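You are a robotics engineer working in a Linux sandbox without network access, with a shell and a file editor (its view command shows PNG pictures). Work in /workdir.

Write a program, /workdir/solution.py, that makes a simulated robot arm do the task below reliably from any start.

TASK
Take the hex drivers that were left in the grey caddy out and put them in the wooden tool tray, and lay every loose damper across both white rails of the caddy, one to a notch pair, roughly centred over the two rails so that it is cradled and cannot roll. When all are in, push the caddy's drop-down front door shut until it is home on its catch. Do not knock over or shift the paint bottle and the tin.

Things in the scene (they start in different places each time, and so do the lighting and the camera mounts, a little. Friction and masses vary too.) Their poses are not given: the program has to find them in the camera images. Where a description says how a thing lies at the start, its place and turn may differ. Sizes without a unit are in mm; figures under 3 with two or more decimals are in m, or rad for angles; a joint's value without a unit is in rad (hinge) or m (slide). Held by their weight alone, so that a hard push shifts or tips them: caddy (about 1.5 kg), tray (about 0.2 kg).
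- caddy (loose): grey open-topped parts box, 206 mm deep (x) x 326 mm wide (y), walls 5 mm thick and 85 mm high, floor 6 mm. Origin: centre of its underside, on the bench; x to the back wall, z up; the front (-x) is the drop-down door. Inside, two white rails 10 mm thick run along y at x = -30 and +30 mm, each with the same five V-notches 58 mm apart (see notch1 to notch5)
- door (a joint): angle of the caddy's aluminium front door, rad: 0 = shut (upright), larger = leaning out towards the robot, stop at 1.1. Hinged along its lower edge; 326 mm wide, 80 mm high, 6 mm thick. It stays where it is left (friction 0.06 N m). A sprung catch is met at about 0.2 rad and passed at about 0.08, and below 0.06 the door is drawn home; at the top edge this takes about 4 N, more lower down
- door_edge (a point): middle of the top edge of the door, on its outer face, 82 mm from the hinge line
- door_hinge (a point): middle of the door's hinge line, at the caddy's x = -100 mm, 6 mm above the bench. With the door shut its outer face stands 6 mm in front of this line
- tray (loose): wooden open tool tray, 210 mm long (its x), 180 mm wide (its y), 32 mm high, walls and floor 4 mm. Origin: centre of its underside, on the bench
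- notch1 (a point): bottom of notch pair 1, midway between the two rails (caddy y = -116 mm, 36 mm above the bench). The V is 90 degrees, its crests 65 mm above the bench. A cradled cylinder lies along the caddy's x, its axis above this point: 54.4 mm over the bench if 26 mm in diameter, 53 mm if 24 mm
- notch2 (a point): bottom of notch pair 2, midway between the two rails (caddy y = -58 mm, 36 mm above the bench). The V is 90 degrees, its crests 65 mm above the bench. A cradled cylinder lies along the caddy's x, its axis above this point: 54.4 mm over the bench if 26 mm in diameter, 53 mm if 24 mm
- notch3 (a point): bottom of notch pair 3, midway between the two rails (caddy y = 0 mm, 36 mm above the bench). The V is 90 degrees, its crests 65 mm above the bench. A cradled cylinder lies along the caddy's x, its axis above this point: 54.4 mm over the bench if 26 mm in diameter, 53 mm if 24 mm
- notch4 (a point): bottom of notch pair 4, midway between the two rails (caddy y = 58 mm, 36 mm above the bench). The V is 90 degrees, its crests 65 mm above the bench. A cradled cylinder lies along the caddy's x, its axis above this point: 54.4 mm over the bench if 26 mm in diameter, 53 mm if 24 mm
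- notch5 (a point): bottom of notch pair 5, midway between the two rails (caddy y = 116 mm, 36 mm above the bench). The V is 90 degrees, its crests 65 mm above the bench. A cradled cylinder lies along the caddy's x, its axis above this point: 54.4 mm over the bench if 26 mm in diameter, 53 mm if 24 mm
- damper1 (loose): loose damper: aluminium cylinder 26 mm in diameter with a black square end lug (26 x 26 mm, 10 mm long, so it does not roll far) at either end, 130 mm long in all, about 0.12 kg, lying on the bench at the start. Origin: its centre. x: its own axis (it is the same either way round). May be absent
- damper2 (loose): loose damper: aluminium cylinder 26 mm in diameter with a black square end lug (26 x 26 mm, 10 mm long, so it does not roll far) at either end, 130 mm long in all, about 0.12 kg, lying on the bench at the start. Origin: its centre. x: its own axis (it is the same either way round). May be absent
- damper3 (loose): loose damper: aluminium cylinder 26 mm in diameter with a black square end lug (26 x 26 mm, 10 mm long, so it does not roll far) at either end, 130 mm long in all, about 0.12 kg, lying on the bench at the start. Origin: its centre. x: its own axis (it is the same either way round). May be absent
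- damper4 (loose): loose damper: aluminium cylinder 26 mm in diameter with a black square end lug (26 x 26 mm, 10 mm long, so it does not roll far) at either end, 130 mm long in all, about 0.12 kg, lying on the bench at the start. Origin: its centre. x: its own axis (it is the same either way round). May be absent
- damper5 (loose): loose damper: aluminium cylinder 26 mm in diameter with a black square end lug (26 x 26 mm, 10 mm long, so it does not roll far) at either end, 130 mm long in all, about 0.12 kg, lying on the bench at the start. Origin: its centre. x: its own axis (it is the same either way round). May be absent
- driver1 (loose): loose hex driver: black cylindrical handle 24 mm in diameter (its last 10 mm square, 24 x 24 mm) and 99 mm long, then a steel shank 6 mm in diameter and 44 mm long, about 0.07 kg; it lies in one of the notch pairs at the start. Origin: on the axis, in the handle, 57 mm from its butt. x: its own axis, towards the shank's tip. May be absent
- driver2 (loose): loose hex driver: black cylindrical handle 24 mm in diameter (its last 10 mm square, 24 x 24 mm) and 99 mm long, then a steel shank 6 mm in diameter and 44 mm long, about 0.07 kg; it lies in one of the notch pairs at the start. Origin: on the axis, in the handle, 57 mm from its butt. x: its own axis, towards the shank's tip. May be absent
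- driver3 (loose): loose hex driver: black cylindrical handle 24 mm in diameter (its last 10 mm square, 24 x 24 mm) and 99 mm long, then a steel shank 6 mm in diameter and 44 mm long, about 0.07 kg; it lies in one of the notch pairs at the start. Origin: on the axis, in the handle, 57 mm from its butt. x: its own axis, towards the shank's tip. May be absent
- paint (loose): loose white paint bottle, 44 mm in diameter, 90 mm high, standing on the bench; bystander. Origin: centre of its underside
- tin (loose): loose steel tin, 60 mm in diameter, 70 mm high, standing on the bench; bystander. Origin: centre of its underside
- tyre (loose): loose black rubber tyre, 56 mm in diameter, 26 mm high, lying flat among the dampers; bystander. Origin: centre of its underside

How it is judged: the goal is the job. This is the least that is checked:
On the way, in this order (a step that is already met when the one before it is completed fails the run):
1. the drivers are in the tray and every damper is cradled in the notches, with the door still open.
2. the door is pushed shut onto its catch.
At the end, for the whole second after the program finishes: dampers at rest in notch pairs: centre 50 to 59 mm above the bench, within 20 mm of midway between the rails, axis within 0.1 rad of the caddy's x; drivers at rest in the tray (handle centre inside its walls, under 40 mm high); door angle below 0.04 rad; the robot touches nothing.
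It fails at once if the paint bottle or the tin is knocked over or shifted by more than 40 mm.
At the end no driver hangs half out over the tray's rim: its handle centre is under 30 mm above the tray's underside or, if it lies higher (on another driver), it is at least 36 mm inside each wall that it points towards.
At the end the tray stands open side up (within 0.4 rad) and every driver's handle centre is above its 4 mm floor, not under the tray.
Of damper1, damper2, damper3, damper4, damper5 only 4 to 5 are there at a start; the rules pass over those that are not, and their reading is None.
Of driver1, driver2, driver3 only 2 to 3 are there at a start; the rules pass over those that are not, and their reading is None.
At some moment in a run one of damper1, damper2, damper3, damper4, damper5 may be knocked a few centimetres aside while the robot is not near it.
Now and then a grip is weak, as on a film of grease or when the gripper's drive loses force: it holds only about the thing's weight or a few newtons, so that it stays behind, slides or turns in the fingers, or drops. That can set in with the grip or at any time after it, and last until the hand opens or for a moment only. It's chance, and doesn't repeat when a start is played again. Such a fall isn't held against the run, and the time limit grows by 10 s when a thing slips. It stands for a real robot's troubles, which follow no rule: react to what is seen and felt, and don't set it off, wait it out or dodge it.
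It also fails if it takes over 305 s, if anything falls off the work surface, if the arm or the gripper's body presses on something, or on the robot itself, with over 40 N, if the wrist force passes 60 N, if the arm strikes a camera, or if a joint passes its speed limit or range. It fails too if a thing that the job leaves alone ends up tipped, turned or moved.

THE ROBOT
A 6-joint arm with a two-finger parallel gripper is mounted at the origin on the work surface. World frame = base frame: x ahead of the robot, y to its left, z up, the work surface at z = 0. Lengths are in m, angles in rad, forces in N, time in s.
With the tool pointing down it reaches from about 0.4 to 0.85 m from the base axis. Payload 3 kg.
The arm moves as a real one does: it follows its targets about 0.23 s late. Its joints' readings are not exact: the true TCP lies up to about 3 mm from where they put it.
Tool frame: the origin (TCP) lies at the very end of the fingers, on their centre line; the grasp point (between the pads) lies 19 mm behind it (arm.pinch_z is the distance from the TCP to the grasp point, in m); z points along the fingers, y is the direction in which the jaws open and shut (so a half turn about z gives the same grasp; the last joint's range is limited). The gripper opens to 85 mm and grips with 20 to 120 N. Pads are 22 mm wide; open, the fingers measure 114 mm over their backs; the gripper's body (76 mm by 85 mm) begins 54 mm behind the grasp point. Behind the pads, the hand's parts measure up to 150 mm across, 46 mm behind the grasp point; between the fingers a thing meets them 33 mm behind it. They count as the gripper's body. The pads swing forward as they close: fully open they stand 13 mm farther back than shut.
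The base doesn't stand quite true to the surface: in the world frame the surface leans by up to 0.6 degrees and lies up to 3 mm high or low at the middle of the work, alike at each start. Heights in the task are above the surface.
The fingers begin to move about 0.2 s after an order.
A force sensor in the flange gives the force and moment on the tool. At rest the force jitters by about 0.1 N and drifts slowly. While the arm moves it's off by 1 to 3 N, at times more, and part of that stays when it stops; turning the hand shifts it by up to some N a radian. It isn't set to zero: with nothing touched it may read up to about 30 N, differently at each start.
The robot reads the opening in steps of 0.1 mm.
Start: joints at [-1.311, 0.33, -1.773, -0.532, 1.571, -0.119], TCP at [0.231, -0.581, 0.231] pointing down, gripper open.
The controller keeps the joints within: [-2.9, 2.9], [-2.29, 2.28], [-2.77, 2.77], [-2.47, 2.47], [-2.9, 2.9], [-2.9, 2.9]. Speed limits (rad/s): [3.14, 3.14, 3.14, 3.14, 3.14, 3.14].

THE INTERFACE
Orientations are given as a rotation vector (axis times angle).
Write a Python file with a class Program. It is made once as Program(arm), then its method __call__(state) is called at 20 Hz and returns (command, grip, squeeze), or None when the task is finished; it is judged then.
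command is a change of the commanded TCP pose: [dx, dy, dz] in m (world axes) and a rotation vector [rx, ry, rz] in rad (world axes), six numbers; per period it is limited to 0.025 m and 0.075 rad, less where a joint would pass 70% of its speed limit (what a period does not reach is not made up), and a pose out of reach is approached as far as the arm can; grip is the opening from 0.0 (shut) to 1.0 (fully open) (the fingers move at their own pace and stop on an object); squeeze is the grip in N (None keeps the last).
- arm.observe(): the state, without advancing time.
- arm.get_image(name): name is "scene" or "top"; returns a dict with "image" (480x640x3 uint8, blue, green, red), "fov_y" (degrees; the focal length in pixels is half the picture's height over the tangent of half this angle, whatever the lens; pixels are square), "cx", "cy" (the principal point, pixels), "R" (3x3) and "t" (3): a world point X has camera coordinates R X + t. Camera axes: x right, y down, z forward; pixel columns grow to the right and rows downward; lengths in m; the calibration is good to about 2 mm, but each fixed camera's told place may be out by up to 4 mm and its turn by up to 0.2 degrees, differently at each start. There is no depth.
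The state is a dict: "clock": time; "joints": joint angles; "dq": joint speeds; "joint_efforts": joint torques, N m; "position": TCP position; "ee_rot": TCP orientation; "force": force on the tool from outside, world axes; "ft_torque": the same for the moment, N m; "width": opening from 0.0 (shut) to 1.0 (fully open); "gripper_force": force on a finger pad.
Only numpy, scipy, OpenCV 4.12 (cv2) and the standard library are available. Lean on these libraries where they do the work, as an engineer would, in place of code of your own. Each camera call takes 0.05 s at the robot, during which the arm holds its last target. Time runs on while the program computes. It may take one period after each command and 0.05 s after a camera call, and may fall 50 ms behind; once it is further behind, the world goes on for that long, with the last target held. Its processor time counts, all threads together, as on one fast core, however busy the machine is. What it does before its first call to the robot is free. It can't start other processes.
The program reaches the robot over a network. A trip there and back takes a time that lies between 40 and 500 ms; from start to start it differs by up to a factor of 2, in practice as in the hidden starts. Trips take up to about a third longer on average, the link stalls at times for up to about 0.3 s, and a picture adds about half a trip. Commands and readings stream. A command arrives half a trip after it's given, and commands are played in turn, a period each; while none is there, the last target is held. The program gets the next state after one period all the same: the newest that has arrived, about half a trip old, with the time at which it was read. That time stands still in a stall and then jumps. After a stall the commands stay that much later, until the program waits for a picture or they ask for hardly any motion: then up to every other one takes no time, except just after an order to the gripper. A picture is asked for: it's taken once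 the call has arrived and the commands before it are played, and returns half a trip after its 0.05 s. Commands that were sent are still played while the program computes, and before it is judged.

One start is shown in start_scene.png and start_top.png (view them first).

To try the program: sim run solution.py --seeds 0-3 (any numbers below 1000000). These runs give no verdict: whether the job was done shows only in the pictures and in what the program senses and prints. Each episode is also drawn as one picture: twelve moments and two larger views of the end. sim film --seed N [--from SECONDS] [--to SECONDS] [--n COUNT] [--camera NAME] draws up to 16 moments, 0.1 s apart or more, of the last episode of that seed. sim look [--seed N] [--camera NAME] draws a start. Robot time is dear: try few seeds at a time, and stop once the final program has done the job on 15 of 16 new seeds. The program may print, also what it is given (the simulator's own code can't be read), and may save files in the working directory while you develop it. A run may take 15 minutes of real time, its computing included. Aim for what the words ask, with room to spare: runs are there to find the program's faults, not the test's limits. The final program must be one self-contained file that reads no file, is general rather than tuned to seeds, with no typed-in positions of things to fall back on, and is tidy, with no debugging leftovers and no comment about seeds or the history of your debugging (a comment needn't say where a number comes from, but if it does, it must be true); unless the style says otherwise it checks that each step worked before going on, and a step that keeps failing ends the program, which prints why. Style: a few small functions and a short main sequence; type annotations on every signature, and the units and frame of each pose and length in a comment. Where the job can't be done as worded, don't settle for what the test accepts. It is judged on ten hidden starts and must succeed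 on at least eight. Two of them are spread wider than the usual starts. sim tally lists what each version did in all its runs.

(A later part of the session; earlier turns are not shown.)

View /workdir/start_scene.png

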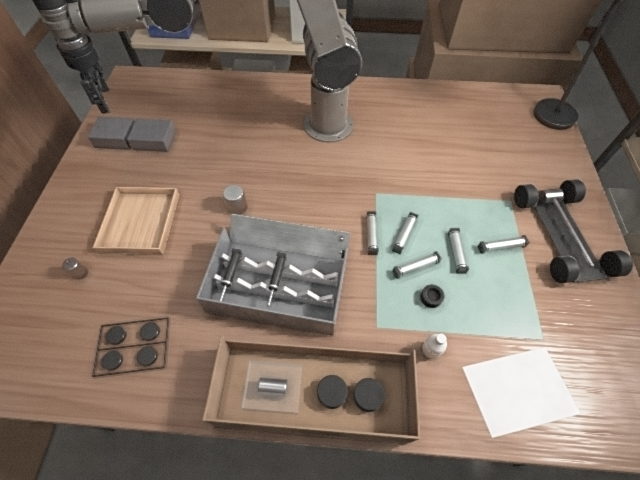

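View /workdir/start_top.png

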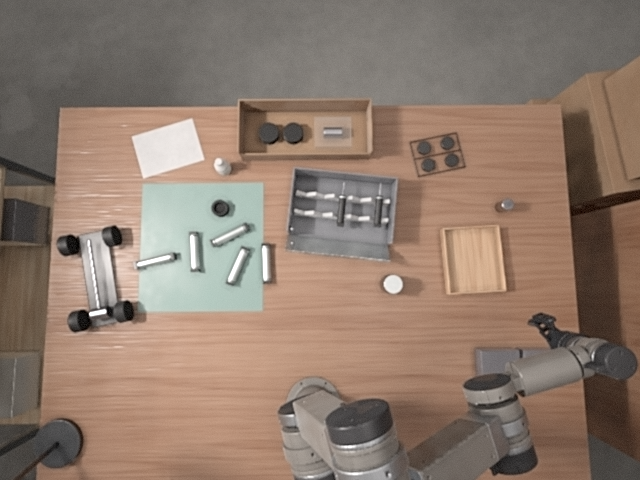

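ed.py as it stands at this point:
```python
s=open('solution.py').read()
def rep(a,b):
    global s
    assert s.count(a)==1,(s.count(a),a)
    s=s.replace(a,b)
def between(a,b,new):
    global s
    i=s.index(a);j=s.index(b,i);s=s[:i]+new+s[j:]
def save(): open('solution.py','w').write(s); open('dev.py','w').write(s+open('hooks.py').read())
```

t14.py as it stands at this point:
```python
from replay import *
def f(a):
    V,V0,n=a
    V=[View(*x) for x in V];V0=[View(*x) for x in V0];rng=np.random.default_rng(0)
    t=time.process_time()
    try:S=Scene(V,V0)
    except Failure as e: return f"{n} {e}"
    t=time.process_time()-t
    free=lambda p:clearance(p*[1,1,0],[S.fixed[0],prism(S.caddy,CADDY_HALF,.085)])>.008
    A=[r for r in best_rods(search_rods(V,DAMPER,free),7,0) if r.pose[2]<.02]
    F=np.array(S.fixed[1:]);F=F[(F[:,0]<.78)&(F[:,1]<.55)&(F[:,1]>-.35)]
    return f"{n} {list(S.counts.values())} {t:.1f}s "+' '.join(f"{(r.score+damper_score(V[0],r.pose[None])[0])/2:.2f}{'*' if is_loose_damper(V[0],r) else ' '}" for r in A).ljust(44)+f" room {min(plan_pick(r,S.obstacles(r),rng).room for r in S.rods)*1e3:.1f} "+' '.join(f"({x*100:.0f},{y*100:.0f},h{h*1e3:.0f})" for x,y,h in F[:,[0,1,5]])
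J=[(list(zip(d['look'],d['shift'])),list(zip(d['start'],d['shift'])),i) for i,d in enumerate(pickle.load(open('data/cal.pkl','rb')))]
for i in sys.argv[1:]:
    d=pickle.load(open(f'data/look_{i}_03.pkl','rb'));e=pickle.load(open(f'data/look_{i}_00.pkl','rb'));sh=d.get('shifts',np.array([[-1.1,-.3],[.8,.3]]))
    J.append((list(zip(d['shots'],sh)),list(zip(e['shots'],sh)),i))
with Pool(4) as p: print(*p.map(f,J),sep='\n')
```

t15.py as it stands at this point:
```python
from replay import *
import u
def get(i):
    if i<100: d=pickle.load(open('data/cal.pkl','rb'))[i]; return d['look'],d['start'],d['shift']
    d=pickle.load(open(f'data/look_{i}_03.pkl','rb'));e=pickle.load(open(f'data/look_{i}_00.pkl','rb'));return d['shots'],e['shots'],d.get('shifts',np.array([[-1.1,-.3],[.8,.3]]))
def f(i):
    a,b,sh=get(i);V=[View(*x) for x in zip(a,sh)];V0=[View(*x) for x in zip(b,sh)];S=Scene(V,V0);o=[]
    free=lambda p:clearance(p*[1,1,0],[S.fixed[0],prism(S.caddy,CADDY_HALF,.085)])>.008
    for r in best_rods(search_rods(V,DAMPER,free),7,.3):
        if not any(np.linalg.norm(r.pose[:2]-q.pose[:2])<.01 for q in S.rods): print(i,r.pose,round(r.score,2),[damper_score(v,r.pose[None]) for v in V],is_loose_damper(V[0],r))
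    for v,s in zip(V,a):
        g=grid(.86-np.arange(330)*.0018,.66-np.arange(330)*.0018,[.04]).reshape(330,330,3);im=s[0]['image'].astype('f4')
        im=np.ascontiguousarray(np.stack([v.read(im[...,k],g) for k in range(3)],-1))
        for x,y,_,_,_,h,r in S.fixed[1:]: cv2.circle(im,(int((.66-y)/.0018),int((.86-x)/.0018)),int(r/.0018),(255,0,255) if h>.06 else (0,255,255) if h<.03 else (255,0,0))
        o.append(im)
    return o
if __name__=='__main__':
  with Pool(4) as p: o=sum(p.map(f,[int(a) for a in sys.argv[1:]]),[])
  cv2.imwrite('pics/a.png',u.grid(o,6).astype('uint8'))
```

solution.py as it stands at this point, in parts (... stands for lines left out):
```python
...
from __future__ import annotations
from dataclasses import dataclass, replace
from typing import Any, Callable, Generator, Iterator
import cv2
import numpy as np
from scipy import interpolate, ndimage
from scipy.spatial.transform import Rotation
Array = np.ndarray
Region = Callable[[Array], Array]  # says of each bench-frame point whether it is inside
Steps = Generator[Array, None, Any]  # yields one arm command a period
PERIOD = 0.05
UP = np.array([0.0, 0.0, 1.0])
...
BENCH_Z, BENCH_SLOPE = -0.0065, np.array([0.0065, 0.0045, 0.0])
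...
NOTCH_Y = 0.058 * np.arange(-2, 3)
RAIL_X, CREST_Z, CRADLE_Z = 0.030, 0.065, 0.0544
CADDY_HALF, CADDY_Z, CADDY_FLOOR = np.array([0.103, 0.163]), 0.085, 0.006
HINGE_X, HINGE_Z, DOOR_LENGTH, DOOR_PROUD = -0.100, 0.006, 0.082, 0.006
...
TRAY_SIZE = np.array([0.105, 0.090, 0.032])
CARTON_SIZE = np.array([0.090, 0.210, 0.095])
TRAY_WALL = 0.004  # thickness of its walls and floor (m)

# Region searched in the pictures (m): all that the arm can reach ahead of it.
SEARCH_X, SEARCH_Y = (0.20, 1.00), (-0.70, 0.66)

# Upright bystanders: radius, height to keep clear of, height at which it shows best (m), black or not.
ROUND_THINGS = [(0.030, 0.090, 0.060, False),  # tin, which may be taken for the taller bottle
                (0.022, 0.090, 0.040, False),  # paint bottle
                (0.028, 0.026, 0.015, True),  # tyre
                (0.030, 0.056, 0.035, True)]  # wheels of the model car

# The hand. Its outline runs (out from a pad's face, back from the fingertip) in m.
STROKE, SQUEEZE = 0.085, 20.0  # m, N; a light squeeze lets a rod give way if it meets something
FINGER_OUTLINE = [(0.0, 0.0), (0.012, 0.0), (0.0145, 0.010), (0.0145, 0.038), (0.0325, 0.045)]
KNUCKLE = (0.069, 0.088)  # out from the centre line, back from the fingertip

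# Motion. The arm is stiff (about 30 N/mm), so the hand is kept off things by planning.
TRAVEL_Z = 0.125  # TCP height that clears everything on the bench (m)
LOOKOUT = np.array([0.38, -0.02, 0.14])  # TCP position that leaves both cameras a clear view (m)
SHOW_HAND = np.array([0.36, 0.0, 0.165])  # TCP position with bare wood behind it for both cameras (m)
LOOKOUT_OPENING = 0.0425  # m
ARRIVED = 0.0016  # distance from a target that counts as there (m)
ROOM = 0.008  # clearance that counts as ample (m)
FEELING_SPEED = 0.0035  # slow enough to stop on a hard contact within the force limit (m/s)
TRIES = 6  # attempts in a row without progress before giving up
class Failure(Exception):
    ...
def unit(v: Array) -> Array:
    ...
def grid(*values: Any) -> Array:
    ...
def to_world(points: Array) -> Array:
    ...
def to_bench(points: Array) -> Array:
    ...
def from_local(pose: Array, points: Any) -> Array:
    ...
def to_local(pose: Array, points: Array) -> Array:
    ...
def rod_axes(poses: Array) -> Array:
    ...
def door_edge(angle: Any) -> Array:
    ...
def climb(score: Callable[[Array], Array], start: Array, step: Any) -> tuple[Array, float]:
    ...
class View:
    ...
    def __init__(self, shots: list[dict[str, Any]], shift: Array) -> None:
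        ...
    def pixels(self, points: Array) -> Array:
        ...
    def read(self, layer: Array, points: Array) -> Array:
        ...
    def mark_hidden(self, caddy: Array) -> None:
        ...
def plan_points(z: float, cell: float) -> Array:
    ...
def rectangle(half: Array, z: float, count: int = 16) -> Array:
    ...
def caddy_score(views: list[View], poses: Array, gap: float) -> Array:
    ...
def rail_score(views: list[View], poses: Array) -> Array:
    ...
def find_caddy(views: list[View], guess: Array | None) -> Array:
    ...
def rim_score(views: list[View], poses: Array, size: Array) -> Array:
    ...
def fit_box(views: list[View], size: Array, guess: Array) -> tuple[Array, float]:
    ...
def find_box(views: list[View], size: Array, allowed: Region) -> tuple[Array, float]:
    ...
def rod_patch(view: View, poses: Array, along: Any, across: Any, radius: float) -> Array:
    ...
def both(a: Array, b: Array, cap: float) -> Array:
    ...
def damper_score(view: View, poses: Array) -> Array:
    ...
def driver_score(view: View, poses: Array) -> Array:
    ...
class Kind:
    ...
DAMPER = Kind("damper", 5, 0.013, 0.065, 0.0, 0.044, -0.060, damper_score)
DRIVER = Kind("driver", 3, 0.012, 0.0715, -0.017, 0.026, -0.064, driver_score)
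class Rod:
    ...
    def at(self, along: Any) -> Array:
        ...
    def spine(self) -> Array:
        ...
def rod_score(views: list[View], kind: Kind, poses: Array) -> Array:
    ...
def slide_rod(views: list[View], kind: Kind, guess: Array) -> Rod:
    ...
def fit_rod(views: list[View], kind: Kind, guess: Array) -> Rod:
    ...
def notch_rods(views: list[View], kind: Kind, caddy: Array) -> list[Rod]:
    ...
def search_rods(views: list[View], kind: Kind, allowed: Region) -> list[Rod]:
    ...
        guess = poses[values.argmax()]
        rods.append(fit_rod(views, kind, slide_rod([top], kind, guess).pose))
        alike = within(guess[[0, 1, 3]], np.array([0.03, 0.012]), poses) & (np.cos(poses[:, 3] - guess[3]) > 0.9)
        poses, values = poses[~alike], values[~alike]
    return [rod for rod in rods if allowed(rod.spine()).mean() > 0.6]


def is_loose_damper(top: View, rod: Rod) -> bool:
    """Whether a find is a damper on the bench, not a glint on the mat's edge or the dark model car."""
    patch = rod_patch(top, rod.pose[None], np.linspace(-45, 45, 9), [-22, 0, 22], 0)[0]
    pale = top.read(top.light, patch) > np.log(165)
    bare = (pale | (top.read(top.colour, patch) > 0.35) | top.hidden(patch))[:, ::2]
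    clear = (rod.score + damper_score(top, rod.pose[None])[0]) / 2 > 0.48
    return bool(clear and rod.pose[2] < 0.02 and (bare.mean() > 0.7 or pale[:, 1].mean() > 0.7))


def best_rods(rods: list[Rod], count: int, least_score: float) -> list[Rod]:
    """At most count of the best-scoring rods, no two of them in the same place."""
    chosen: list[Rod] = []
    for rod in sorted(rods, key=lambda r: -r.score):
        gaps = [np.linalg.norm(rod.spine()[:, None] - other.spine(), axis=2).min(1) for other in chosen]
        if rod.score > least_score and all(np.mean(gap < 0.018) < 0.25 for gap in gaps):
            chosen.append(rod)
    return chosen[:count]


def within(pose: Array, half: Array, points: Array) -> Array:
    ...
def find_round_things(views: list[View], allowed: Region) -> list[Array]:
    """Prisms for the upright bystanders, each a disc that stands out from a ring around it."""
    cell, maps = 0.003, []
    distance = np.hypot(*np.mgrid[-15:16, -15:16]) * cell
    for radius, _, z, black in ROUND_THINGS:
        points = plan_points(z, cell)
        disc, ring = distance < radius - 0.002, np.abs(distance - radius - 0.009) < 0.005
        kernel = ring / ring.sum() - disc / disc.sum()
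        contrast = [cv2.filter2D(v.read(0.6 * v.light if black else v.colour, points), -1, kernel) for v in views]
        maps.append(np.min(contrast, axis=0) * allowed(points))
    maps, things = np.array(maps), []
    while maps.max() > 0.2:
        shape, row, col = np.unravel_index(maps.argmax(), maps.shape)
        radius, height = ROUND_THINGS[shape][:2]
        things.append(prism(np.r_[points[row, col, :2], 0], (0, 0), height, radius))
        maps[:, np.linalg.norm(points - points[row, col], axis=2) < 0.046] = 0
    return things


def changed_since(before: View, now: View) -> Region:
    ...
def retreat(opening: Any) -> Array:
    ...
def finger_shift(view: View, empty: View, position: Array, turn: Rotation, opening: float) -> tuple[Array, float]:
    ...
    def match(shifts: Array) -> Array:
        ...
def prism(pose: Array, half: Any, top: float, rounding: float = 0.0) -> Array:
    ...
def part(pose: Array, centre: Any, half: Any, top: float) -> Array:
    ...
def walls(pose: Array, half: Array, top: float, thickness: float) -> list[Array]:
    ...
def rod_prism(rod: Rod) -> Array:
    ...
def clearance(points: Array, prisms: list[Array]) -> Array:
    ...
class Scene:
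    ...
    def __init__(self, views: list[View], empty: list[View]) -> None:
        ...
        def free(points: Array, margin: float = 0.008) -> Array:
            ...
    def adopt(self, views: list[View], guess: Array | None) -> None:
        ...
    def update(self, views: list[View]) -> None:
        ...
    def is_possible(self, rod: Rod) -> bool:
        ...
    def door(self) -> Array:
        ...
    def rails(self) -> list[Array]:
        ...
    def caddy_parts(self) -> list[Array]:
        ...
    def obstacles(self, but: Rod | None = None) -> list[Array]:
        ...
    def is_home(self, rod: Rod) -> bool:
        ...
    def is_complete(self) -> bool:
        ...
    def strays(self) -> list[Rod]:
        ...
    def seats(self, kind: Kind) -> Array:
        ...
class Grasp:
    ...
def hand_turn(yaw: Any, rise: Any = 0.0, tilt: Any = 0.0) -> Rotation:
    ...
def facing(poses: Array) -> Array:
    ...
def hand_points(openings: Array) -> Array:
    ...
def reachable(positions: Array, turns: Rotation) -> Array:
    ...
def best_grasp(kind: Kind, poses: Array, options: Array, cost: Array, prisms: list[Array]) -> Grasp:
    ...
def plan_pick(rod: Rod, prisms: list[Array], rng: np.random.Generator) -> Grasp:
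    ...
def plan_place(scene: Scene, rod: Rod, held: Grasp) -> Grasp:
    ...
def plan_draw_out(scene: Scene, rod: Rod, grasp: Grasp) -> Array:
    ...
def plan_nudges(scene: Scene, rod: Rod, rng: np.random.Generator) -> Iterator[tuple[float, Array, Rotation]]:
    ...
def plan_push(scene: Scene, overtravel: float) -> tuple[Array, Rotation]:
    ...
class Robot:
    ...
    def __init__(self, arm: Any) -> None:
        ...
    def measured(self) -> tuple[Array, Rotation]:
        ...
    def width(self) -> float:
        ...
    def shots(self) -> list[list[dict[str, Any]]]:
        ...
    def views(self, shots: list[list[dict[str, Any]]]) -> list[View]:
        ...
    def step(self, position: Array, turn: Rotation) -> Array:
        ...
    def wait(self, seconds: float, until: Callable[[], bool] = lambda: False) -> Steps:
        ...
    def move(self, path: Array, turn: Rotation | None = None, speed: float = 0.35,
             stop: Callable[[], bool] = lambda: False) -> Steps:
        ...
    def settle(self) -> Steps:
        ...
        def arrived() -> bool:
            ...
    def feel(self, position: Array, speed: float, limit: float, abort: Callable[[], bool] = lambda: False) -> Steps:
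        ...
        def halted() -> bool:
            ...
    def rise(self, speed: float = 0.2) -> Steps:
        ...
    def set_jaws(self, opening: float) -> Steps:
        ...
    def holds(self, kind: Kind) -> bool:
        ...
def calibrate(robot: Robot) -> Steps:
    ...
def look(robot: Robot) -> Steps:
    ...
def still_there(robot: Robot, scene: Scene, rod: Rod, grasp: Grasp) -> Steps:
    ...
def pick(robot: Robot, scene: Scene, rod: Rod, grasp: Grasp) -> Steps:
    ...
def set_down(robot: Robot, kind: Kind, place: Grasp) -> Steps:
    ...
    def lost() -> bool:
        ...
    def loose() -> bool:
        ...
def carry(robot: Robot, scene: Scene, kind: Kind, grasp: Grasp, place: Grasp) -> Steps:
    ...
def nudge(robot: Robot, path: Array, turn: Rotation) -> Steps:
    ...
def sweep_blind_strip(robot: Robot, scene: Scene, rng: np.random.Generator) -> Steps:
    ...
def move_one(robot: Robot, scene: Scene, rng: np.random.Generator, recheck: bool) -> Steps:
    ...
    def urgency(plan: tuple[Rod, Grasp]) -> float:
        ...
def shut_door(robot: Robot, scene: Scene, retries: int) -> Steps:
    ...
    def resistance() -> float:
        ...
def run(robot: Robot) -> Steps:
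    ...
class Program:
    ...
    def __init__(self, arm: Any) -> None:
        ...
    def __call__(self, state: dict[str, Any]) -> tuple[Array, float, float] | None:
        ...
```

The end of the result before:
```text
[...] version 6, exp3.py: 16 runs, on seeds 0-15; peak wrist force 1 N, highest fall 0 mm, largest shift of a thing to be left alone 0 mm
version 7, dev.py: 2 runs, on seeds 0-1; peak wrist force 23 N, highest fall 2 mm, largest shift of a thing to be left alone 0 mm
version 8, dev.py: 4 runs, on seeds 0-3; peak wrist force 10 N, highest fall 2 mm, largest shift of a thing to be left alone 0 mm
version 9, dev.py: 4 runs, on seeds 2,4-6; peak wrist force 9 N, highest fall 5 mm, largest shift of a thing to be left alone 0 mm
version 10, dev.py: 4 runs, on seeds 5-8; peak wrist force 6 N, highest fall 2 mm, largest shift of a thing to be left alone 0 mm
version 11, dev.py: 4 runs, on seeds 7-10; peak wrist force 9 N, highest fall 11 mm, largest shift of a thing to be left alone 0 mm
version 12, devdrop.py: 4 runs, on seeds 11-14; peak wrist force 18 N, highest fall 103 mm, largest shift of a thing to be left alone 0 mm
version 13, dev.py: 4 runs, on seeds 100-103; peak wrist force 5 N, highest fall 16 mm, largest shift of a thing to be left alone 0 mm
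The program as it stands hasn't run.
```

```bash
cd /workdir && sed -n 776,808p solution.py; sed -n 1085,1132p solution.py; cat inject.py
cat > e.py <<'E'
from ed import *
between('def is_loose_damper','def best_rods','''def is_loose_damper(top: View, rod: Rod) -> bool:
    """Whether a find is a damper on the bench, not a glint on the mat's edge or the dark model car."""
    patch = rod_patch(top, rod.pose[None], np.linspace(-45, 45, 9), [-22, 0, 22], 0)[0]
    pale = top.read(top.light, patch) > np.log(165)
    bare = (pale | (top.read(top.colour, patch) > 0.35) | top.hidden(patch))[:, ::2]
    around = rod_patch(top, rod.pose[None], np.linspace(-100, 100, 21), [-45, -35, -25, 25, 35, 45], 0)[0]
    dim = top.read(top.light, around) < np.log(np.where(top.read(top.colour, around) < 0.3, 170, 100))
    clutter = np.mean(dim & ~top.hidden(around))
    score = (rod.score + damper_score(top, rod.pose[None])[0]) / 2
    return bool(score > (0.45 if clutter < 0.22 else 0.75) and rod.pose[2] < 0.02
                and (bare.mean() > 0.7 or pale[:, 1].mean() > 0.7))


''')
between('# Upright bystanders','# The hand.','''# Upright bystanders: radius, height to keep clear of and height at which it shows best (m),
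# then the weights of greyness and of darkness in its contrast with what is around it.
ROUND_THINGS = [(0.030, 0.090, 0.060, 1.0, 0.0),  # tin, which may be taken for the taller bottle
                (0.022, 0.090, 0.040, 0.87, -0.52),  # paint bottle
                (0.028, 0.026, 0.015, 0.0, 0.6),  # tyre
                (0.030, 0.056, 0.035, 0.0, 0.6)]  # wheels of the model car

''')
rep("for radius, _, z, black in ROUND_THINGS:","for radius, _, z, grey, dark in ROUND_THINGS:")
rep("v.read(0.6 * v.light if black else v.colour, points)","v.read(grey * v.colour + dark * v.light, points)")
save()
E
python3 e.py; export OMP_NUM_THREADS=1; python3 t14.py 1185 1187 1188 1191; python3 t15.py 0 1 2 3 4 5 6 14 1185 1187 1188 1191
```

View /workdir/pics/a.png

```text
        heading = rod.pose[3] + veer + np.pi * (way < 0)  # veering, it slides along what it lies against
        frame = np.r_[rod.at(-way * reach)[:2], heading]  # at the end that is pushed
        ahead = from_local(frame, grid(2 * reach + np.linspace(0, distance, 20), [0], [rod.pose[2]]))
        if clearance(ahead, prisms).min() < rod.kind.radius - 0.004:
            continue
        moved = Rod(rod.kind, np.r_[from_local(frame, [reach + distance, 0, rod.pose[2]]), rod.pose[3] + veer, 0])
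        across = moved.pose + [0, 0, 0, np.pi / 2, 0]
        turns = hand_turn(across[3] + np.pi * (facing(across) < 0), lean, tilt)
        z = rod.pose[2] - rod.kind.radius + 0.005 + 0.011 * (np.abs(lean) + np.abs(tilt))
        x = np.linspace(-0.008, distance, 12)[:, None] - 0.0145  # the fingers' backs do the pushing
        paths = from_local(frame, np.stack(np.broadcast_arrays(x, aside, z), -1))
        room = clearance(paths[:, :, None] + hand @ turns.as_matrix().transpose(0, 2, 1), prisms).min((0, 2))
        room[~reachable(paths, turns).all(0)] = -1
        merit = np.minimum(room, 0.006) - 0.004 * (np.abs(lean) + np.abs(tilt)) - 0.2 * np.abs(aside)
        k = merit.argmax()
        if room[k] > 0.002 and (gain := plan_pick(moved, prisms, rng).room) > 0.003:
            yield merit[k] + gain - 0.03 * distance - 0.03 * abs(veer), paths[[0, -1], k], turns[k]


def plan_push(scene: Scene, overtravel: float) -> tuple[Array, Rotation]:
    """TCP positions (m) that follow the door's top edge home with the side of the shut fingers."""
    angles = np.linspace(scene.caddy[3], 0, 8)
    path = door_edge(angles) + [overtravel - 0.011, 0, 0]  # half a pad's width away
    path[:, 2] -= 0.014 + 0.02 * np.maximum(angles - 0.25, 0)  # rising faster than the edge, friction helps
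    run_up = [overtravel + 0.013 + 0.04 * max(0.6 - angles[0], 0), 0, 0.014 * angles[0]]
    path = np.vstack([path[0] - run_up, path])
    path[:, 2] = path[:, 2].clip(0.008)
    prisms, hand, ways = scene.fixed + [rod_prism(rod) for rod in scene.rods], hand_points(np.zeros(1))[0], []
    for y, lean in grid(np.linspace(-0.12, 0.12, 13), [0, 0.25]):  # leaning reaches closer to the base
        positions = from_local(scene.caddy, path + [-0.016 * lean, y, 0.008 * lean])
        turn = hand_turn(scene.caddy[2], -lean)
        room = min(clearance(positions[:, None] + turn.apply(hand), prisms).min(), 0.015)
        if room > 0.001 and reachable(positions, turn).all():
    yield from robot.wait(0.7, lambda: resistance() > 20)
    yield from robot.move(robot.position + 0.010 * ahead, speed=0.004, stop=lambda: resistance() > 2.7)
    yield from robot.move(robot.position - 0.015 * ahead, speed=0.05)


def run(robot: Robot) -> Steps:
    """Look, do the next thing, and look again, until a look shows the job done."""
    empty = yield from calibrate(robot)
    scene = Scene((yield from look(robot)), empty)
    rng, most_home, setbacks, pushes, trouble = np.random.default_rng(0), 0, 0, 0, None
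    while setbacks < TRIES:
        if scene.strays():
            trouble = yield from move_one(robot, scene, rng, recheck=trouble is None)
        elif not scene.is_complete():
            trouble = yield from sweep_blind_strip(robot, scene, rng)
        elif scene.caddy[3] > 0.11:  # after a push the door is either home or short of the catch at 0.2
            trouble = "the door did not pass its catch" if pushes else None
            yield from shut_door(robot, scene, pushes)
            pushes += 1
        else:
            print("Done: the drivers are in the tray, the dampers are cradled and the door is shut.")
            return
        if trouble:
            print(f"{robot.state['clock']:.0f} s: {trouble}")
        scene.update((yield from look(robot)))
        if not scene.is_complete():  # something may have been on the move
            scene.update((yield from look(robot)))
        home = sum(map(scene.is_home, scene.rods))
        setbacks, most_home = (0, home) if home > most_home else (setbacks + 1, most_home)
    raise Failure(f"no progress in {TRIES} tries; {trouble or 'things do not stay where they are put'}")


class Program:
    """Plays the job one command a period."""

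    def __init__(self, arm: Any) -> None:
        self.robot = Robot(arm)
        self.steps = run(self.robot)

    def __call__(self, state: dict[str, Any]) -> tuple[Array, float, float] | None:
        self.robot.state = state
        try:
            return next(self.steps), self.robot.opening / STROKE, SQUEEZE
        except Failure as failure:
            print(f"Gave up: {failure}.")
        except StopIteration:
            pass
        return None

# ---- forced drops (development only): open the jaws at a given caddy-frame y while carrying
_carry=carry; _n={'driver':0,'damper':0}
def carry(robot,scene,kind,grasp,place):
    _n[kind.name]+=1; rng=np.random.default_rng(int(abs(scene.caddy[0])*1e5)+_n[kind.name])
    plan={('driver',1):(-.23,-.14),('damper',1):(.14,.20),('damper',3):(.02,.19)}.get((kind.name,_n[kind.name]))
    y0=rng.uniform(*plan) if plan else None
    g=_carry(robot,scene,kind,grasp,place)
    try:
        while True:
            c=next(g)
            if y0 is not None and to_local(scene.caddy,robot.position)[1]<y0:
                print('   DROP',kind.name,round(y0,3)); y0=None; robot.opening=.036
            yield c
    except StopIteration as e: return e.value
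0 [2, 4] 3.1s 1.07* 1.05* 0.96* 0.93* 0.20  0.20           room 7.8 (35,-26,h90) (55,29,h26) (71,21,h90) (76,53,h90)
1 [3, 5] 3.2s 1.02* 0.93* 0.82* 0.79* 0.67*                room 8.0 (72,17,h90) (30,-19,h90) (53,14,h26) (75,53,h90) (32,17,h90)
2 [3, 5] 3.0s 1.11* 1.05* 1.04* 0.99* 0.91* 0.20           room 2.2 (29,-17,h90) (65,19,h26) (73,22,h90) (76,54,h90) (56,53,h90) (32,53,h90)
3 [2, 4] 2.5s 0.98* 1.02* 1.04* 0.98* 0.27                 room 8.0 (32,-18,h90) (43,25,h26) (76,53,h90)
4 [2, 4] 2.8s 0.89* 0.86* 0.91* 0.81* 0.20                 room 8.0 (29,-16,h90) (75,24,h90) (69,19,h26) (32,53,h90) (76,53,h90)
5 [2, 4] 2.8s 0.98* 1.00* 0.93* 0.55  0.78* 0.20           room 8.0 (38,-28,h90) (76,27,h90) (50,20,h26) (76,53,h90)
6 [3, 5] 3.4s 1.10* 1.02* 0.89* 0.85* 0.74* 0.34  0.30     room 8.0 (31,-20,h90) (74,30,h90) (32,38,h56) (32,53,h90)
7 [2, 4] 2.8s 1.09* 1.03* 1.07* 1.03* 0.20                 room 8.0 (33,-22,h90) (74,27,h90) (47,33,h56) (76,53,h90)
8 [3, 4] 2.9s 1.17* 1.03* 1.07* 1.10* 0.20                 room 7.6 (33,-28,h90) (65,21,h26) (73,28,h90) (76,53,h90)
9 [2, 5] 3.3s 1.17* 0.94* 1.04* 0.74* 0.72* 0.44           room 6.1 (31,-17,h90) (37,35,h26) (76,29,h90) (33,53,h90)
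10 [3, 5] 3.1s 1.18* 0.99* 0.96* 0.99* 0.88* 0.22  0.20     room 8.0 (33,-21,h90) (75,30,h90) (49,19,h26)
11 [2, 5] 3.0s 1.21* 1.05* 0.88* 0.96* 0.88*                room 8.0 (33,-24,h90) (65,26,h26) (73,29,h90) (70,17,h90) (75,53,h90)
12 [2, 5] 3.8s 1.24* 1.09* 1.09* 1.01* 0.89* 0.24  0.28     room 7.3 (32,-17,h90) (54,20,h26) (73,31,h90) (75,53,h90) (32,53,h90)
13 [3, 5] 3.3s 1.14* 1.12* 0.92* 0.87* 0.82* 0.21  0.27     room 7.6 (34,-24,h90) (40,28,h26) (69,28,h90)
14 [2, 5] 3.8s 1.06* 0.98* 1.04* 0.94* 0.81* 0.45  0.37     room 8.0 (36,-18,h90) (69,18,h56) (75,53,h90) (68,28,h90)
15 [3, 5] 3.2s 0.99* 0.77* 0.69* 0.74* 0.70*                room 8.0 (37,-20,h90) (75,28,h90) (41,46,h26) (32,53,h90)
1185 [2, 4] 2.8s 0.67* 0.67* 0.59* 0.54* 0.20  0.20           room 7.5 (31,-25,h90) (74,26,h90) (52,25,h26)
1187 [3, 5] 3.0s 1.01* 0.90* 0.92* 0.91* 0.87* 0.42           room 7.9 (31,-15,h90) (34,34,h26) (73,31,h90)
1188 [3, 5] 2.9s 1.05* 0.97* 0.97* 0.89* 0.84* 0.56  0.22     room 6.1 (31,-26,h90) (46,49,h26) (73,31,h90) (32,52,h90)
1191 [3, 4] 2.6s 1.10* 0.90* 0.90* 0.80* 0.20                 room 6.9 (36,-21,h90) (35,40,h26) (73,30,h90) (75,53,h90)
3 [0.79 0.4  0.01 1.87 0.  ] 0.32 [array([0.21]), array([0.39])] False
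5 [0.38 0.64 0.01 0.21 0.  ] 0.6 [array([0.5]), array([0.7])] False
1187 [0.37 0.64 0.01 0.18 0.  ] 0.41 [array([0.43]), array([0.39])] False
1 [ 0.5  -0.2   0.07  1.71  0.  ] 0.44 [array([0.31]), array([0.57])] False
1 [0.49 0.02 0.03 0.85 0.  ] 0.32 [array([0.16]), array([0.48])] False
14 [0.53 0.69 0.01 1.84 0.  ] 0.38 [array([0.53]), array([0.11])] False
14 [0.44 0.66 0.01 3.25 0.  ] 0.35 [array([0.4]), array([0.23])] False
6 [0.3  0.47 0.01 1.6  0.  ] 0.39 [array([0.3]), array([0.44])] False
6 [0.38 0.64 0.01 0.14 0.  ] 0.3 [array([0.29]), array([0.31])] False
1188 [0.37 0.64 0.01 0.16 0.  ] 0.56 [array([0.56]), array([0.55])] False
1188 [0.39 0.53 0.01 2.69 0.  ] 0.32 [array([0.12]), array([0.52])] False
```

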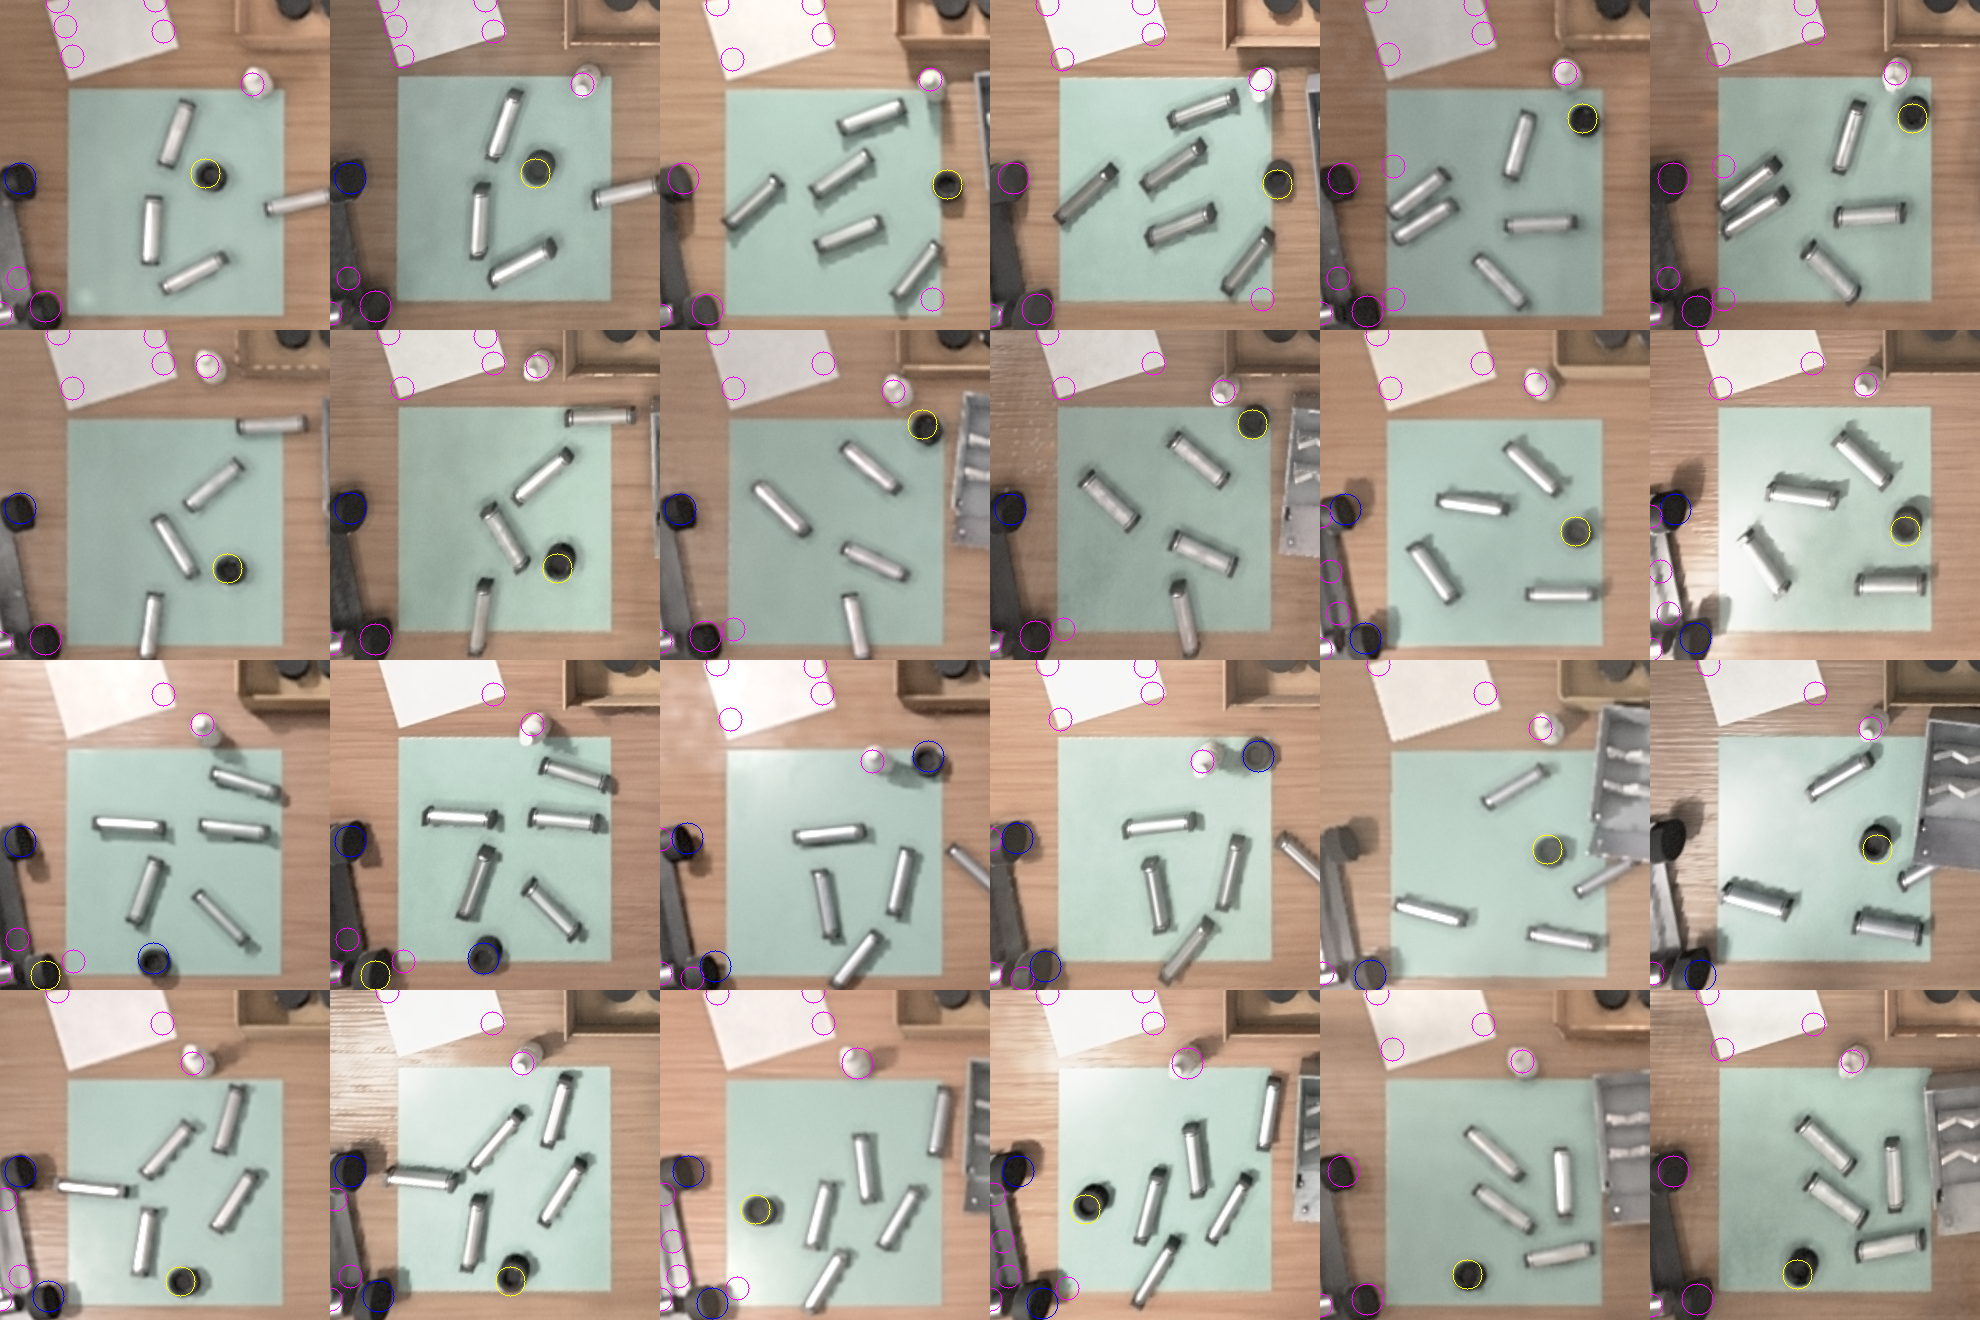

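```bash
cd /workdir && cat > t17.py <<'E'
from t15 import *
def f(i):
    a,b,sh=get(i);V=[View(*x) for x in zip(a,sh)];V0=[View(*x) for x in zip(b,sh)];S=Scene(V,V0);o=f"{i:4d} "
    g=grid(np.arange(-6,7),np.arange(-6,7))*.003;g=g[np.hypot(*g.T)<.018]
    for x,y,_,_,_,h,r in S.fixed[1:]:
        if x<.82 and -.35<y<.56 and h>.06: o+=f" ({x*100:.0f},{y*100:.0f}) "+"/".join(f"{v.read(v.colour,np.c_[g+[x,y],0*g[:,0]+(.04 if r<.025 else .06)]).mean():.2f}"[1:] for v in V)
    return o
with Pool(4) as p: print(*p.map(f,list(range(16))+[1185,1187,1188,1191]),sep='\n')
E
OMP_NUM_THREADS=1 python3 t17.py
```

```text
   0  (35,-26) .09/.11 (71,21) .18/.14 (80,37) .15/.17 (76,53) .15/.19 (81,54) .14/.12
   1  (72,17) .18/.08 (30,-19) .08/.10 (80,37) .18/.25 (75,53) .14/.29 (32,17) .39/.49
   2  (29,-17) .05/.12 (73,22) .16/.20 (80,37) .19/.28 (76,54) .17/.33 (56,53) .37/.40 (32,53) .37/.51
   3  (32,-18) .07/.15 (79,29) .20/.24 (80,37) .15/.24 (76,53) .13/.25
   4  (29,-16) .09/.19 (75,24) .21/.19 (80,37) .13/.25 (32,53) .36/.44 (76,53) .15/.22
   5  (38,-28) .09/.13 (76,27) .21/.24 (80,37) .25/.29 (76,53) .25/.30
   6  (31,-20) .03/.06 (74,30) .15/.19 (80,37) .17/.28 (32,53) .48/.52
   7  (33,-22) .03/.11 (74,27) .16/.18 (80,37) .13/.21 (76,53) .11/.24
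   8  (33,-28) .00/.04 (73,28) .27/.19 (80,37) .18/.22 (76,53) .17/.20
   9  (31,-17) .17/.15 (76,29) .25/.20 (80,37) .14/.16 (33,53) .40/.43
  10  (33,-21) .04/.06 (75,30) .22/.16 (80,37) .24/.24
  11  (33,-24) .12/.14 (73,29) .24/.20 (80,37) .25/.22 (70,17) .49/.36 (75,53) .21/.25
  12  (32,-17) .08/.11 (73,31) .19/.15 (80,37) .17/.21 (75,53) .13/.27 (32,53) .45/.58
  13  (34,-24) .04/.03 (69,28) .13/.11 (80,37) .16/.18
  14  (36,-18) .01/.11 (80,37) .12/.15 (75,53) .02/.23 (68,28) .11/.09
  15  (37,-20) .13/.10 (75,28) .20/.15 (80,37) .14/.22 (32,53) .40/.58
1185  (31,-25) .05/.04 (74,26) .24/.15 (80,36) .18/.26
1187  (31,-15) .13/.10 (73,31) .23/.11 (80,37) .14/.16
1188  (31,-26) .06/.05 (80,37) .20/.15 (73,31) .21/.20 (32,52) .08/.43
1191  (36,-21) .12/.14 (73,30) .25/.27 (80,37) .23/.26 (75,53) .20/.27
```

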